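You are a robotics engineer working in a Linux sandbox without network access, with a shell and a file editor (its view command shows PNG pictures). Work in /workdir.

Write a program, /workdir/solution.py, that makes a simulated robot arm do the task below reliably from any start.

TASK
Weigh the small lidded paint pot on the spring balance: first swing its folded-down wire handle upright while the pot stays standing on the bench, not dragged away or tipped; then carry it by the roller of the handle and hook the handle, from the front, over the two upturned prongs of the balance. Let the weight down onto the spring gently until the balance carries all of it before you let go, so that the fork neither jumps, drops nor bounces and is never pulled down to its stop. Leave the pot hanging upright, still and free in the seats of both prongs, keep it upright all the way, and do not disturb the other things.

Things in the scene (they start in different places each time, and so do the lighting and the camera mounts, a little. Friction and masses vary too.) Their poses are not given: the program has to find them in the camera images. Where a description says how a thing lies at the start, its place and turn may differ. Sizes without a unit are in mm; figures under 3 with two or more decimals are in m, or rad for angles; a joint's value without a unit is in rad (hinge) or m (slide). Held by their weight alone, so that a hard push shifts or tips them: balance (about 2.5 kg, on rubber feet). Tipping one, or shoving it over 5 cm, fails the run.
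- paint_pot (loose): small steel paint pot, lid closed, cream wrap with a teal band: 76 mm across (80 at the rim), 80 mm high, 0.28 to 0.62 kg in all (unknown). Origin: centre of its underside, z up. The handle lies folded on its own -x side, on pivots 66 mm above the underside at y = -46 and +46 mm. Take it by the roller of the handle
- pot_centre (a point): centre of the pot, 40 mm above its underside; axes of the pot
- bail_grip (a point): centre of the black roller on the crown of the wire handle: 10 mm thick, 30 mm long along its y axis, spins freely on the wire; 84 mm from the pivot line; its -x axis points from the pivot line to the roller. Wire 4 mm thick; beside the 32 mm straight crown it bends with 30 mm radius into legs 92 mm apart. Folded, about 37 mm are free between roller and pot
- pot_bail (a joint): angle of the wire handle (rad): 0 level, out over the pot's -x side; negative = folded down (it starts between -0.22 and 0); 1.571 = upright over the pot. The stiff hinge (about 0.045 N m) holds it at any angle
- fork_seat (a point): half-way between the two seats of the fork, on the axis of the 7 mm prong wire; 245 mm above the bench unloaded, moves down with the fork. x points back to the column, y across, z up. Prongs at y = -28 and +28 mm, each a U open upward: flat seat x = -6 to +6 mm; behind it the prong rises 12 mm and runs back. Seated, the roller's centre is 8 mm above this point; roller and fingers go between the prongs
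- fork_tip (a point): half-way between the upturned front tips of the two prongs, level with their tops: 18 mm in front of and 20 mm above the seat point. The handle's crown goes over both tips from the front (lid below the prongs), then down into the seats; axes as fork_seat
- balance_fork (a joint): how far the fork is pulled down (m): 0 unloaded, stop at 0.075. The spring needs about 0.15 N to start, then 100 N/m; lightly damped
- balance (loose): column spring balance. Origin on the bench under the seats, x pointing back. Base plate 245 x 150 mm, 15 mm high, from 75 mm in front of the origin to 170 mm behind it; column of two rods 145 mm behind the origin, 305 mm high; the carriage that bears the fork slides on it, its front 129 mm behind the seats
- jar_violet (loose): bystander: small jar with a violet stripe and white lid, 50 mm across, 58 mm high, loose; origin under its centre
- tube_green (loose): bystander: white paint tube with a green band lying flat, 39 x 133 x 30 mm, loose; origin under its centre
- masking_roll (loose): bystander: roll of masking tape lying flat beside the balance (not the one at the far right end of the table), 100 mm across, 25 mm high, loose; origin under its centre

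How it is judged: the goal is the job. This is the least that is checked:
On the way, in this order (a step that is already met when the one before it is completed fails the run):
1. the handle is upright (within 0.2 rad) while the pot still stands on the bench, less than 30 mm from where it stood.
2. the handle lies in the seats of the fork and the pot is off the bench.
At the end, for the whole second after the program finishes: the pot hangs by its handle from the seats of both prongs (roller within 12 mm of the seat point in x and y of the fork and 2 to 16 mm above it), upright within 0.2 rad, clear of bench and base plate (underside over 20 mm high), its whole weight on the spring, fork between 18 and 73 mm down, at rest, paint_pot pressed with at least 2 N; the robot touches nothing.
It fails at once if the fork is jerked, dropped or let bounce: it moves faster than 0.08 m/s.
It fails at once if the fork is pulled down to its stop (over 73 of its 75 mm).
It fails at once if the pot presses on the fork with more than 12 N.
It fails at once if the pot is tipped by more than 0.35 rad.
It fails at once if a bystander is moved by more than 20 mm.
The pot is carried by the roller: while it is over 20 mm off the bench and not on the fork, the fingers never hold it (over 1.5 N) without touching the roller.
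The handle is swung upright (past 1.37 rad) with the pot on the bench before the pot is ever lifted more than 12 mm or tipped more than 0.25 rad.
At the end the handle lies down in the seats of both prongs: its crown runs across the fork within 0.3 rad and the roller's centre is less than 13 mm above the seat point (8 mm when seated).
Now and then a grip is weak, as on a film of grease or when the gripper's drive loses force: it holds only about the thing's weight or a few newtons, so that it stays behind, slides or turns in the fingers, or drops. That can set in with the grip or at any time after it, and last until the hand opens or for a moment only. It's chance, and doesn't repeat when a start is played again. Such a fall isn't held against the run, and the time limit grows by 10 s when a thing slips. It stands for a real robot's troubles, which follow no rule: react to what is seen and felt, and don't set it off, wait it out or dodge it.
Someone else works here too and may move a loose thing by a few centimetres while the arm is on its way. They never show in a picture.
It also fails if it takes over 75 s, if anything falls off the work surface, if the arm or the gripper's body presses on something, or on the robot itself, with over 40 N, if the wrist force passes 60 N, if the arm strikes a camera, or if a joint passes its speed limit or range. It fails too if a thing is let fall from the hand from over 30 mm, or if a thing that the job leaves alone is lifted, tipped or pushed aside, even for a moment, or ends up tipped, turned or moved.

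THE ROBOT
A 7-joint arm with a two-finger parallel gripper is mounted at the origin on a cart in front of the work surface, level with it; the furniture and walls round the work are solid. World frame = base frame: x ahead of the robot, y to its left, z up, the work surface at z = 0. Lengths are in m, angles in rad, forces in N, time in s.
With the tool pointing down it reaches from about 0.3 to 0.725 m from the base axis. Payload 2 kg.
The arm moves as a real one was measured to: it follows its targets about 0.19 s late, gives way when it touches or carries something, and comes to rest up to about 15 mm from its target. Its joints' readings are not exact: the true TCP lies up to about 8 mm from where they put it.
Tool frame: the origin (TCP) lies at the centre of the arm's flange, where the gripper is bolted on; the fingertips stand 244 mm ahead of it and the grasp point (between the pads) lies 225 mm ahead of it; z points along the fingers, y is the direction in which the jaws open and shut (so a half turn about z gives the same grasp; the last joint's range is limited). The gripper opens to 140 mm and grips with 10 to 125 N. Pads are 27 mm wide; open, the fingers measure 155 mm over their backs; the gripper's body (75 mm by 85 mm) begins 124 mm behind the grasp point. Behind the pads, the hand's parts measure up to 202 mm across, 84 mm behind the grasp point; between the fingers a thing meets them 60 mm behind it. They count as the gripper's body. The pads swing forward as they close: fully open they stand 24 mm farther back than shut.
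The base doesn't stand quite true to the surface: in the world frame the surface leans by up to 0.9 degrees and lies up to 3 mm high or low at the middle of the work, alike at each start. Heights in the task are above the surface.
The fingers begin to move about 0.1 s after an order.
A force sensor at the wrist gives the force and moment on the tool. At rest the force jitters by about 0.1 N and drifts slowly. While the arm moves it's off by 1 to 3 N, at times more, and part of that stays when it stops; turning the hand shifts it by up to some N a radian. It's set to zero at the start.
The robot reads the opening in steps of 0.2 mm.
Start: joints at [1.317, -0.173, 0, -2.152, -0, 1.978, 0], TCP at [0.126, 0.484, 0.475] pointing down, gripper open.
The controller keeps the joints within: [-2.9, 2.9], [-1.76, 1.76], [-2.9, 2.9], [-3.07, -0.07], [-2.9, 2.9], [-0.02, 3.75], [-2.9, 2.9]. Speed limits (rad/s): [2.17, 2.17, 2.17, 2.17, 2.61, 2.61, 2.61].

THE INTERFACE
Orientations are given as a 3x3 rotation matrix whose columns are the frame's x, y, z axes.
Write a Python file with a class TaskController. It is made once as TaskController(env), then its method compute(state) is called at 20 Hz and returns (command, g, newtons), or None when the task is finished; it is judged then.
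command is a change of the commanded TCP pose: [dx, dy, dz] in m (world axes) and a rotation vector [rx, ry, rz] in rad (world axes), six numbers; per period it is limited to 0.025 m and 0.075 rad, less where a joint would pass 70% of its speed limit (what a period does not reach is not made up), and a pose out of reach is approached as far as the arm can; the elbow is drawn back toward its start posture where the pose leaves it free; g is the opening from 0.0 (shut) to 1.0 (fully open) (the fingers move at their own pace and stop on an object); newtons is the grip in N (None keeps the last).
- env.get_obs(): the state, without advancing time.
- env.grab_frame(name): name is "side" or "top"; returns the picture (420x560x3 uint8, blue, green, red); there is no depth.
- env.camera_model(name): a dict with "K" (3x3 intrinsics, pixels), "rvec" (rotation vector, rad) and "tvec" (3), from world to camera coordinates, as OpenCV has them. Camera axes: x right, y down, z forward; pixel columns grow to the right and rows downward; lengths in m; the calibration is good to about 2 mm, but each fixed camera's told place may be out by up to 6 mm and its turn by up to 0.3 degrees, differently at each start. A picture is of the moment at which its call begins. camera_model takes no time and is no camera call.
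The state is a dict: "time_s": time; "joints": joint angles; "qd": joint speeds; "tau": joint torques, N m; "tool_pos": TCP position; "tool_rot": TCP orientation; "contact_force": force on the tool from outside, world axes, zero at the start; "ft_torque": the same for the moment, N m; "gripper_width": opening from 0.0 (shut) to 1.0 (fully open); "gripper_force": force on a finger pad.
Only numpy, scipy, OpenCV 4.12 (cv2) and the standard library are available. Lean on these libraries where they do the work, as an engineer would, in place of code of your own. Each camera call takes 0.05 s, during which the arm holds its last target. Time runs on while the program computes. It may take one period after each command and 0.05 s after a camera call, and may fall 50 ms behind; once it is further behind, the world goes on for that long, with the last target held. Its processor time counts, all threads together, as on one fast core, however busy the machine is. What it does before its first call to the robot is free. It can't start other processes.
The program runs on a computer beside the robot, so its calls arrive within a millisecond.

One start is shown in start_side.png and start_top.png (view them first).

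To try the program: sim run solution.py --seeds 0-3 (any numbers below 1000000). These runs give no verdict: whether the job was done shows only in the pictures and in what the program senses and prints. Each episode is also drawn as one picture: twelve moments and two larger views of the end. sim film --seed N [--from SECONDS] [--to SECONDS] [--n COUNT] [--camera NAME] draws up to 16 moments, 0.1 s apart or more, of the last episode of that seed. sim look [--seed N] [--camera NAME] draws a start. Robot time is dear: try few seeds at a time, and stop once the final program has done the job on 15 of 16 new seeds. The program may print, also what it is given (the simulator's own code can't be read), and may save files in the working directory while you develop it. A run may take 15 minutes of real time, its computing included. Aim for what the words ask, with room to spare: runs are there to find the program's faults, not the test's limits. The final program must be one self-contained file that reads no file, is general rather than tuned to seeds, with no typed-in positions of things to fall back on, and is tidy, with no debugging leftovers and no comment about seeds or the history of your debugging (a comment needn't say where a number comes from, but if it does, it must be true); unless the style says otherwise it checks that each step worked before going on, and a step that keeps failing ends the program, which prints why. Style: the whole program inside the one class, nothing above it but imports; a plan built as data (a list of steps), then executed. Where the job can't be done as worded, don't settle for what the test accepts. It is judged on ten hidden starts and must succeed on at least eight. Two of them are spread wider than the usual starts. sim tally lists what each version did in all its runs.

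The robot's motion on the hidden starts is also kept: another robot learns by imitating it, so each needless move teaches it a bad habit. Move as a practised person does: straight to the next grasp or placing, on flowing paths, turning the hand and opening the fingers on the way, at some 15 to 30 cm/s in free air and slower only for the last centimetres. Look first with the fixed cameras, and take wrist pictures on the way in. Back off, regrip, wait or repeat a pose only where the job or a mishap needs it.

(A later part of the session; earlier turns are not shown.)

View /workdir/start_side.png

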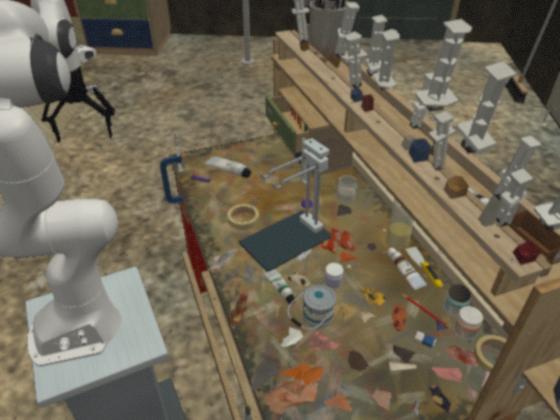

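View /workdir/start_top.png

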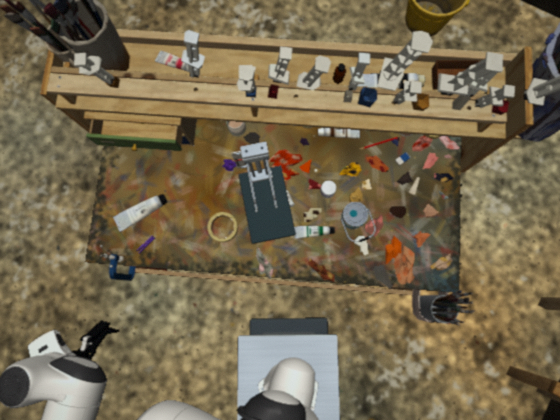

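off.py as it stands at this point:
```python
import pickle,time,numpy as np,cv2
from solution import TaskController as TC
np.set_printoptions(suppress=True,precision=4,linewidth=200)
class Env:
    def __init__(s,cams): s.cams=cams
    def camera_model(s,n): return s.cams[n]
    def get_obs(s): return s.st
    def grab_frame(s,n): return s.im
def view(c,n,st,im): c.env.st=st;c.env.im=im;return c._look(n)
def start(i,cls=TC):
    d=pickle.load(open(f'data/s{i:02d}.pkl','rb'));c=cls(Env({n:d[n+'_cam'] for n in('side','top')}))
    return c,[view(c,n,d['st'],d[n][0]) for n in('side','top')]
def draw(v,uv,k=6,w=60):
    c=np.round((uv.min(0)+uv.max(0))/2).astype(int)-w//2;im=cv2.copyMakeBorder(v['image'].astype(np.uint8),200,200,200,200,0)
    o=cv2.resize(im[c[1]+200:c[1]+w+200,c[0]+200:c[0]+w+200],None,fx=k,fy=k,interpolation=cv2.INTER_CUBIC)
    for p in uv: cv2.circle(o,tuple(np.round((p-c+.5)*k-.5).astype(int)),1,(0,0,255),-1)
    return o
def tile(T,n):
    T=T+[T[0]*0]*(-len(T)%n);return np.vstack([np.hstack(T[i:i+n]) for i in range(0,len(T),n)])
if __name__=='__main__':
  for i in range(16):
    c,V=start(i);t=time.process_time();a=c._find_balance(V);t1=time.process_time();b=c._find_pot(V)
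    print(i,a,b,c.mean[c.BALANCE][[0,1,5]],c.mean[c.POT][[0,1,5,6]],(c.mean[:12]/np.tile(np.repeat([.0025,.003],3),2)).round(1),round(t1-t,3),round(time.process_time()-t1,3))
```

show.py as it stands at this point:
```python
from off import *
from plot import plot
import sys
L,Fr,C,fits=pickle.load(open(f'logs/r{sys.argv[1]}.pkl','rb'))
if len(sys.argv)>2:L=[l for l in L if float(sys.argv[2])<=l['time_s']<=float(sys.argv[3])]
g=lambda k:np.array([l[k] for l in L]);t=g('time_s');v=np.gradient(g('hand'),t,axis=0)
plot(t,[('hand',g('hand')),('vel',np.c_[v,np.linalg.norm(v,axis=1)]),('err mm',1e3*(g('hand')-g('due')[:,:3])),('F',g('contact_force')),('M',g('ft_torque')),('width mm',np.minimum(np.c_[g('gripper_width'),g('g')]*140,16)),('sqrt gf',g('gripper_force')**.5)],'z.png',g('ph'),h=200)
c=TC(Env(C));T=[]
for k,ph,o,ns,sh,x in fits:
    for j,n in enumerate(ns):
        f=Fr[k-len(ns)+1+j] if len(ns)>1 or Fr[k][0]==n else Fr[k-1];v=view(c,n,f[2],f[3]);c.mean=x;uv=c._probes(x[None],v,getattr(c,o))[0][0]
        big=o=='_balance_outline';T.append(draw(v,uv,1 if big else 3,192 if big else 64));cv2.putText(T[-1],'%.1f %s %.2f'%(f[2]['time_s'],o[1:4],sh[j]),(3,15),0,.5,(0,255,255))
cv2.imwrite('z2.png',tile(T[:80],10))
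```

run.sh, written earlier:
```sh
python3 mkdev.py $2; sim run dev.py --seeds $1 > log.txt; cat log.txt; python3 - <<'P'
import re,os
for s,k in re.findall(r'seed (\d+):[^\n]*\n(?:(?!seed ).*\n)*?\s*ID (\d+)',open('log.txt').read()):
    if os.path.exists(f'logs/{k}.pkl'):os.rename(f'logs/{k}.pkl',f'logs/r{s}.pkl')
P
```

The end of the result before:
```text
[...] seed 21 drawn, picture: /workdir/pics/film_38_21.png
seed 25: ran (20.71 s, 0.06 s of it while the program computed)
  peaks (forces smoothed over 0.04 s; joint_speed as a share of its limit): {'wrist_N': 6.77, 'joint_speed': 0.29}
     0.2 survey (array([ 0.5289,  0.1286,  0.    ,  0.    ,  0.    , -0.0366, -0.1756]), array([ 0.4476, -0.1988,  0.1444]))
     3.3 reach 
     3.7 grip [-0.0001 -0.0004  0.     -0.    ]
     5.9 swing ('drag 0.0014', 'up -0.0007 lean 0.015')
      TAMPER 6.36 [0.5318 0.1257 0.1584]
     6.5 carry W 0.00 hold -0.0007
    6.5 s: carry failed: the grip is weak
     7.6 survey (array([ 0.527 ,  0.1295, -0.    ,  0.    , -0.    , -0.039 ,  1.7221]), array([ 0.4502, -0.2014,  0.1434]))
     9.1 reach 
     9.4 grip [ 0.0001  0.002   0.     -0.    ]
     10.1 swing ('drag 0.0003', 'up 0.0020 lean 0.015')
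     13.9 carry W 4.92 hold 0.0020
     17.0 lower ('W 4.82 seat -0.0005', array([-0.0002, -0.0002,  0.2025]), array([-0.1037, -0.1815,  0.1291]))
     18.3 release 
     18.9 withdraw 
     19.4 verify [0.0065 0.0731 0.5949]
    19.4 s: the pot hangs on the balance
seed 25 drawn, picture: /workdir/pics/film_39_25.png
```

```bash
cd /workdir; sim film --seed 24 --from 7.6 --to 9.1 --n 16; sim film --seed 21 --from 8.2 --to 9.7 --n 16; python3 - <<'E'
from off import *
T=[]
for s in (24,21):
    L,Fr,C,fits=pickle.load(open(f'logs/r{s}.pkl','rb'))
    T.append(np.hstack([Fr[-2][3],Fr[-1][3]]))
cv2.imwrite('z.png',cv2.resize(np.vstack(T),None,fx=1.6,fy=1.6))
E
ls -t pics | head -3
```

View /workdir/z.png

```text
picture: /workdir/pics/part_0_24.png
picture: /workdir/pics/part_1_21.png
part_1_21.png
part_0_24.png
film_39_25.png
```

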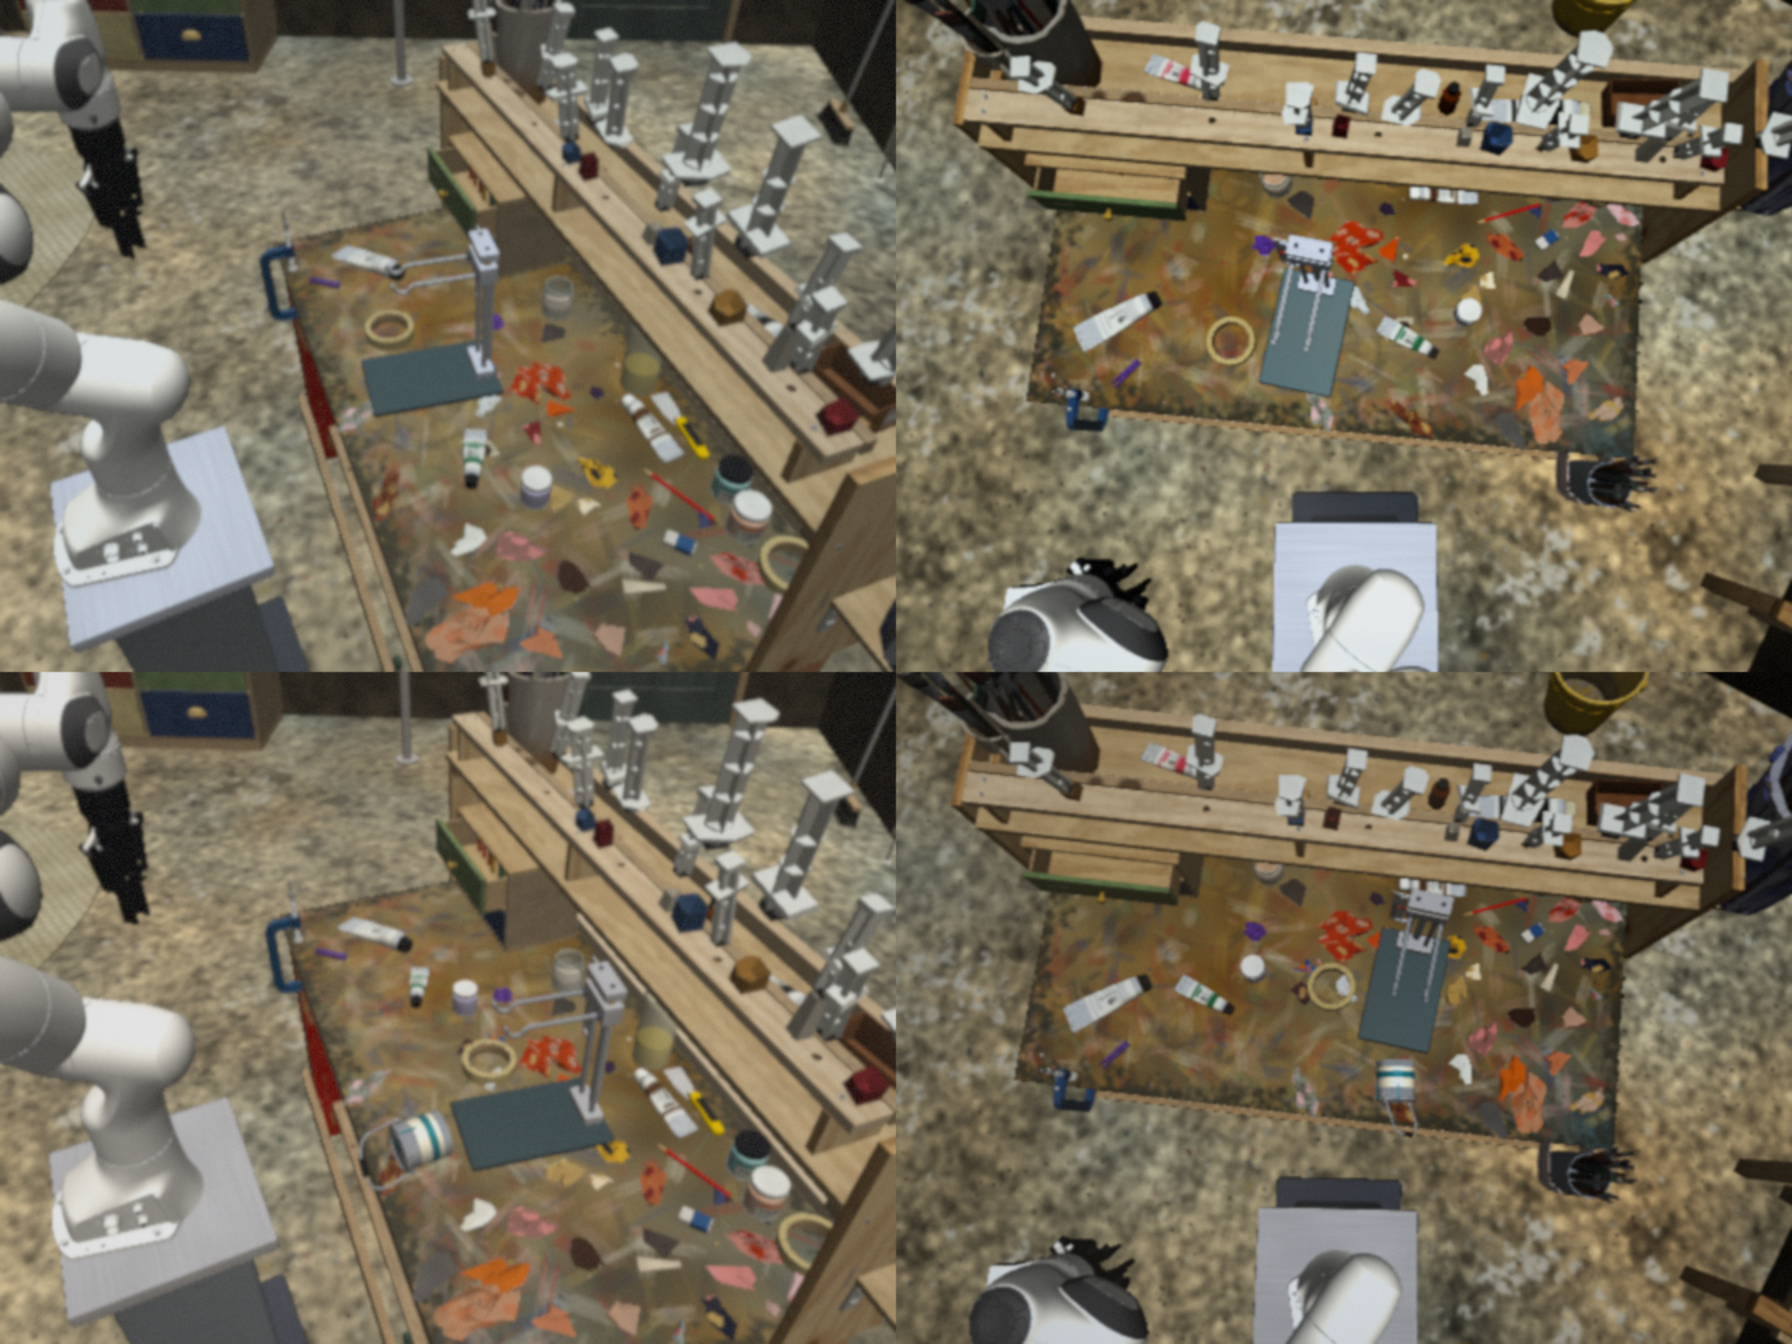

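View /workdir/pics/part_0_24.png

View /workdir/pics/part_1_21.png

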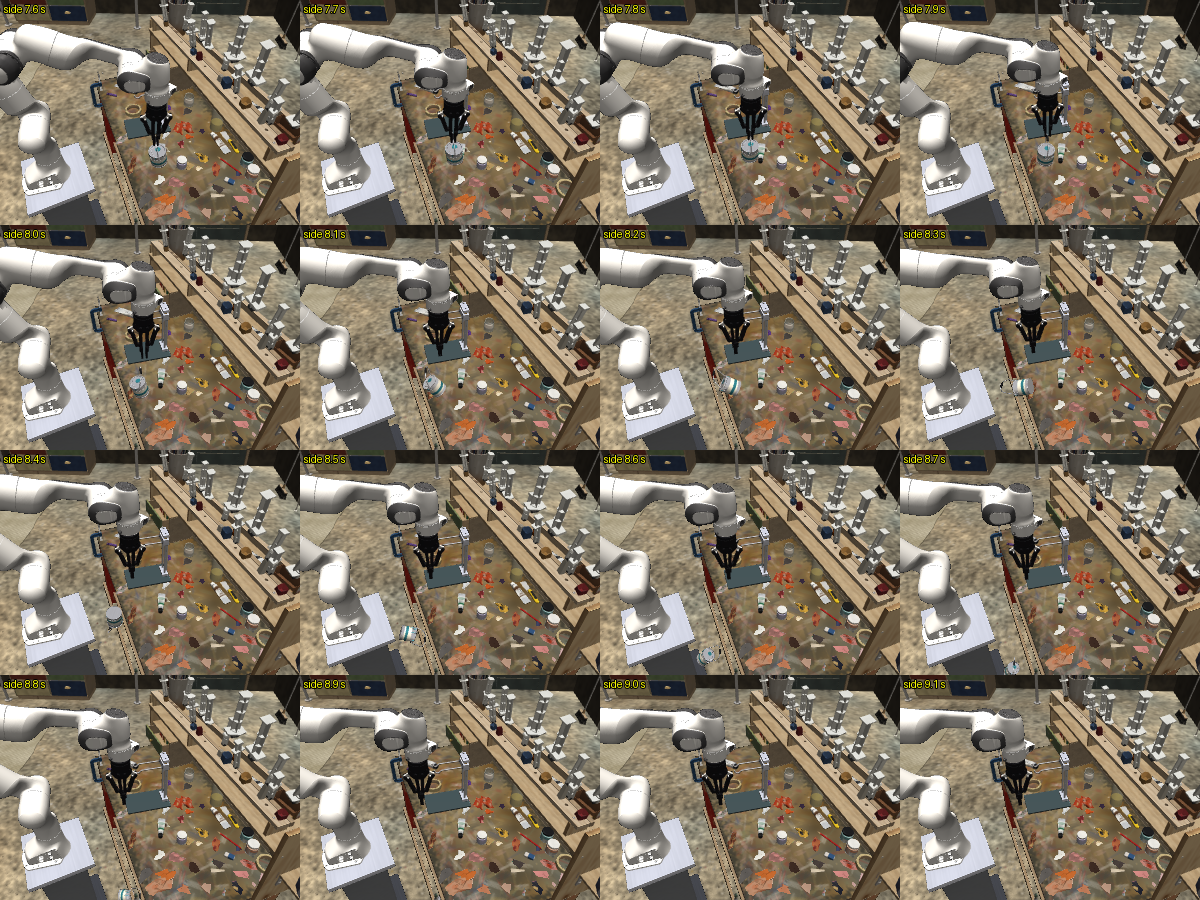

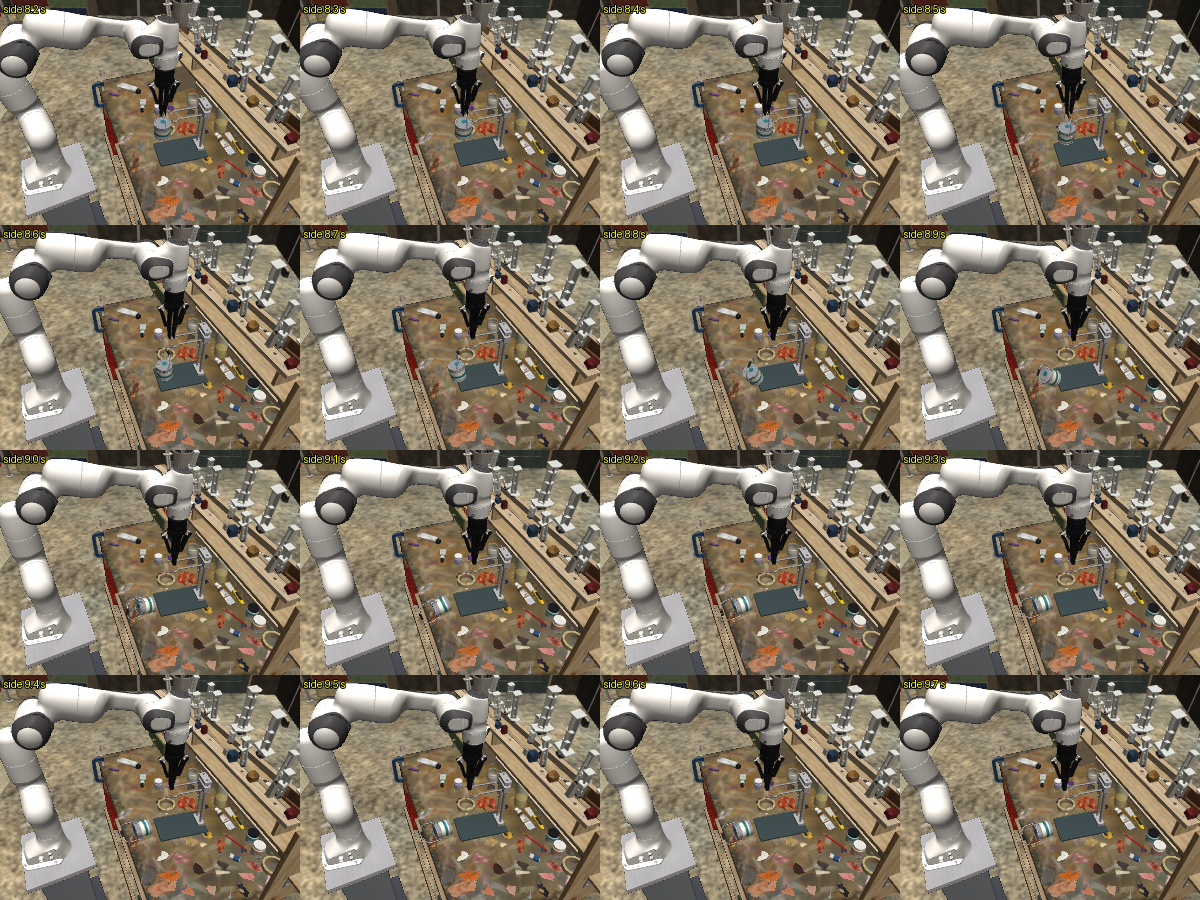

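```bash
cd /workdir; cat > paths.py <<'E'
from off import *
import sys
T=[]
for s in sys.argv[1:]:
    L,Fr,C,fits=pickle.load(open(f'logs/r{s}.pkl','rb'));c=TC(Env(C));v=view(c,'top',Fr[1][2],Fr[1][3]);P=np.array([l['hand'] for l in L]);z=P[:,2].copy();P[:,2]=0
    uv=c._project(L[-1]['mean'][None],v,P[None])[0];im=cv2.resize(Fr[1][3][100:350,110:430],None,fx=1.5,fy=1.5)
    for u,l in zip(uv,L):cv2.circle(im,tuple(((u-[110,100])*1.5).astype(int)),1,{'reach':(0,255,0),'carry':(0,0,255)}.get(l['ph'],(255,255,0)),-1)
    g=np.array([np.r_[l['hand'],l['goal'][3:]] for l in L]);ph=np.array([l['ph'] for l in L]);c.mean=L[-1]['mean'];car=g[ph=='carry'];far=c._in_balance_frame(car[:,:3]);m=(far[:,0]<-.05)|(abs(far[:,1])>.02)
    cv2.putText(im,'%s clr %.0f %.0f t %.1f'%(s,1e3*c._clearance(g[ph=='reach'],c.HAND_SPHERES).min(),1e3*c._clearance(car[m],np.vstack([c.HAND_SPHERES,c.POT_SPHERES])).min(),len(car)*.05),(5,20),0,.6,(255,255,255));T.append(im)
cv2.imwrite('z.png',tile(T,4))
E
cat > tA.txt <<E
    t0=None
    def tamper(s,r):
        if s.t0 is None and s.ph=='carry' and np.linalg.norm(s.hand[:2]-s.pickup[:2])>.012: s.t0=s.now; print('  TAMPER',round(s.now,2),s.hand)
        if s.t0 is not None and s.now-s.t0<.25: return r[0],max(r[1],.0115/.14),r[2]
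        return r
E
python3 paths.py 0 1 10 14 T22 22 23 25; sh run.sh 10 tA.txt; cp z.png a.png; python3 show.py 10
```

View /workdir/a.png

View /workdir/z2.png

```text
seed 10: ran (24.99 s, 0.24 s of it while the program computed)
  peaks (forces smoothed over 0.04 s; joint_speed as a share of its limit): {'wrist_N': 5.31, 'joint_speed': 0.34}
  printed:
    ID 056405
     0.2 survey (array([ 0.5816,  0.0853, -0.    ,  0.    , -0.    , -0.6645,  0.0066]), array([ 0.4626, -0.2732,  0.1719]))
     3.5 reach 
     3.9 grip [-0.0009  0.0029  0.     -0.    ]
     6.0 swing ('drag 0.0010', 'up 0.0013 lean 0.005')
      TAMPER 6.76 [0.5735 0.073  0.2153]
     7.2 carry W 0.00 hold 0.0013
    7.2 s: carry failed: the roller slipped out of the fingers
     8.9 survey (array([ 0.5831,  0.08  , -0.0001,  0.    , -0.    , -0.6665,  1.5766]), array([ 0.4642, -0.2771,  0.1712]))
    8.9 s: survey failed: no standing pot is to be seen
     10.9 survey (array([ 0.5596,  0.0505, -0.0022,  0.0107, -0.0061, -0.6299,  1.169 ]), array([ 0.4642, -0.2771,  0.1711]))
     13.5 reach 
     13.9 grip [-0.0003  0.0023  0.     -0.    ]
     14.8 swing ('drag 0.0007', 'up 0.0019 lean -0.006')
     18.7 carry W 4.20 hold 0.0019
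     21.3 lower ('W 3.89 seat -0.0015', array([-0.0003,  0.0007,  0.2116]), array([-0.0833,  0.2182,  0.0633]))
     22.5 release 
     23.2 withdraw 
     23.7 verify [-0.0267 -0.2492  0.4568]
    23.7 s: the pot hangs on the balance
seed 10 drawn, picture: /workdir/pics/film_40_10.png
1 run
```

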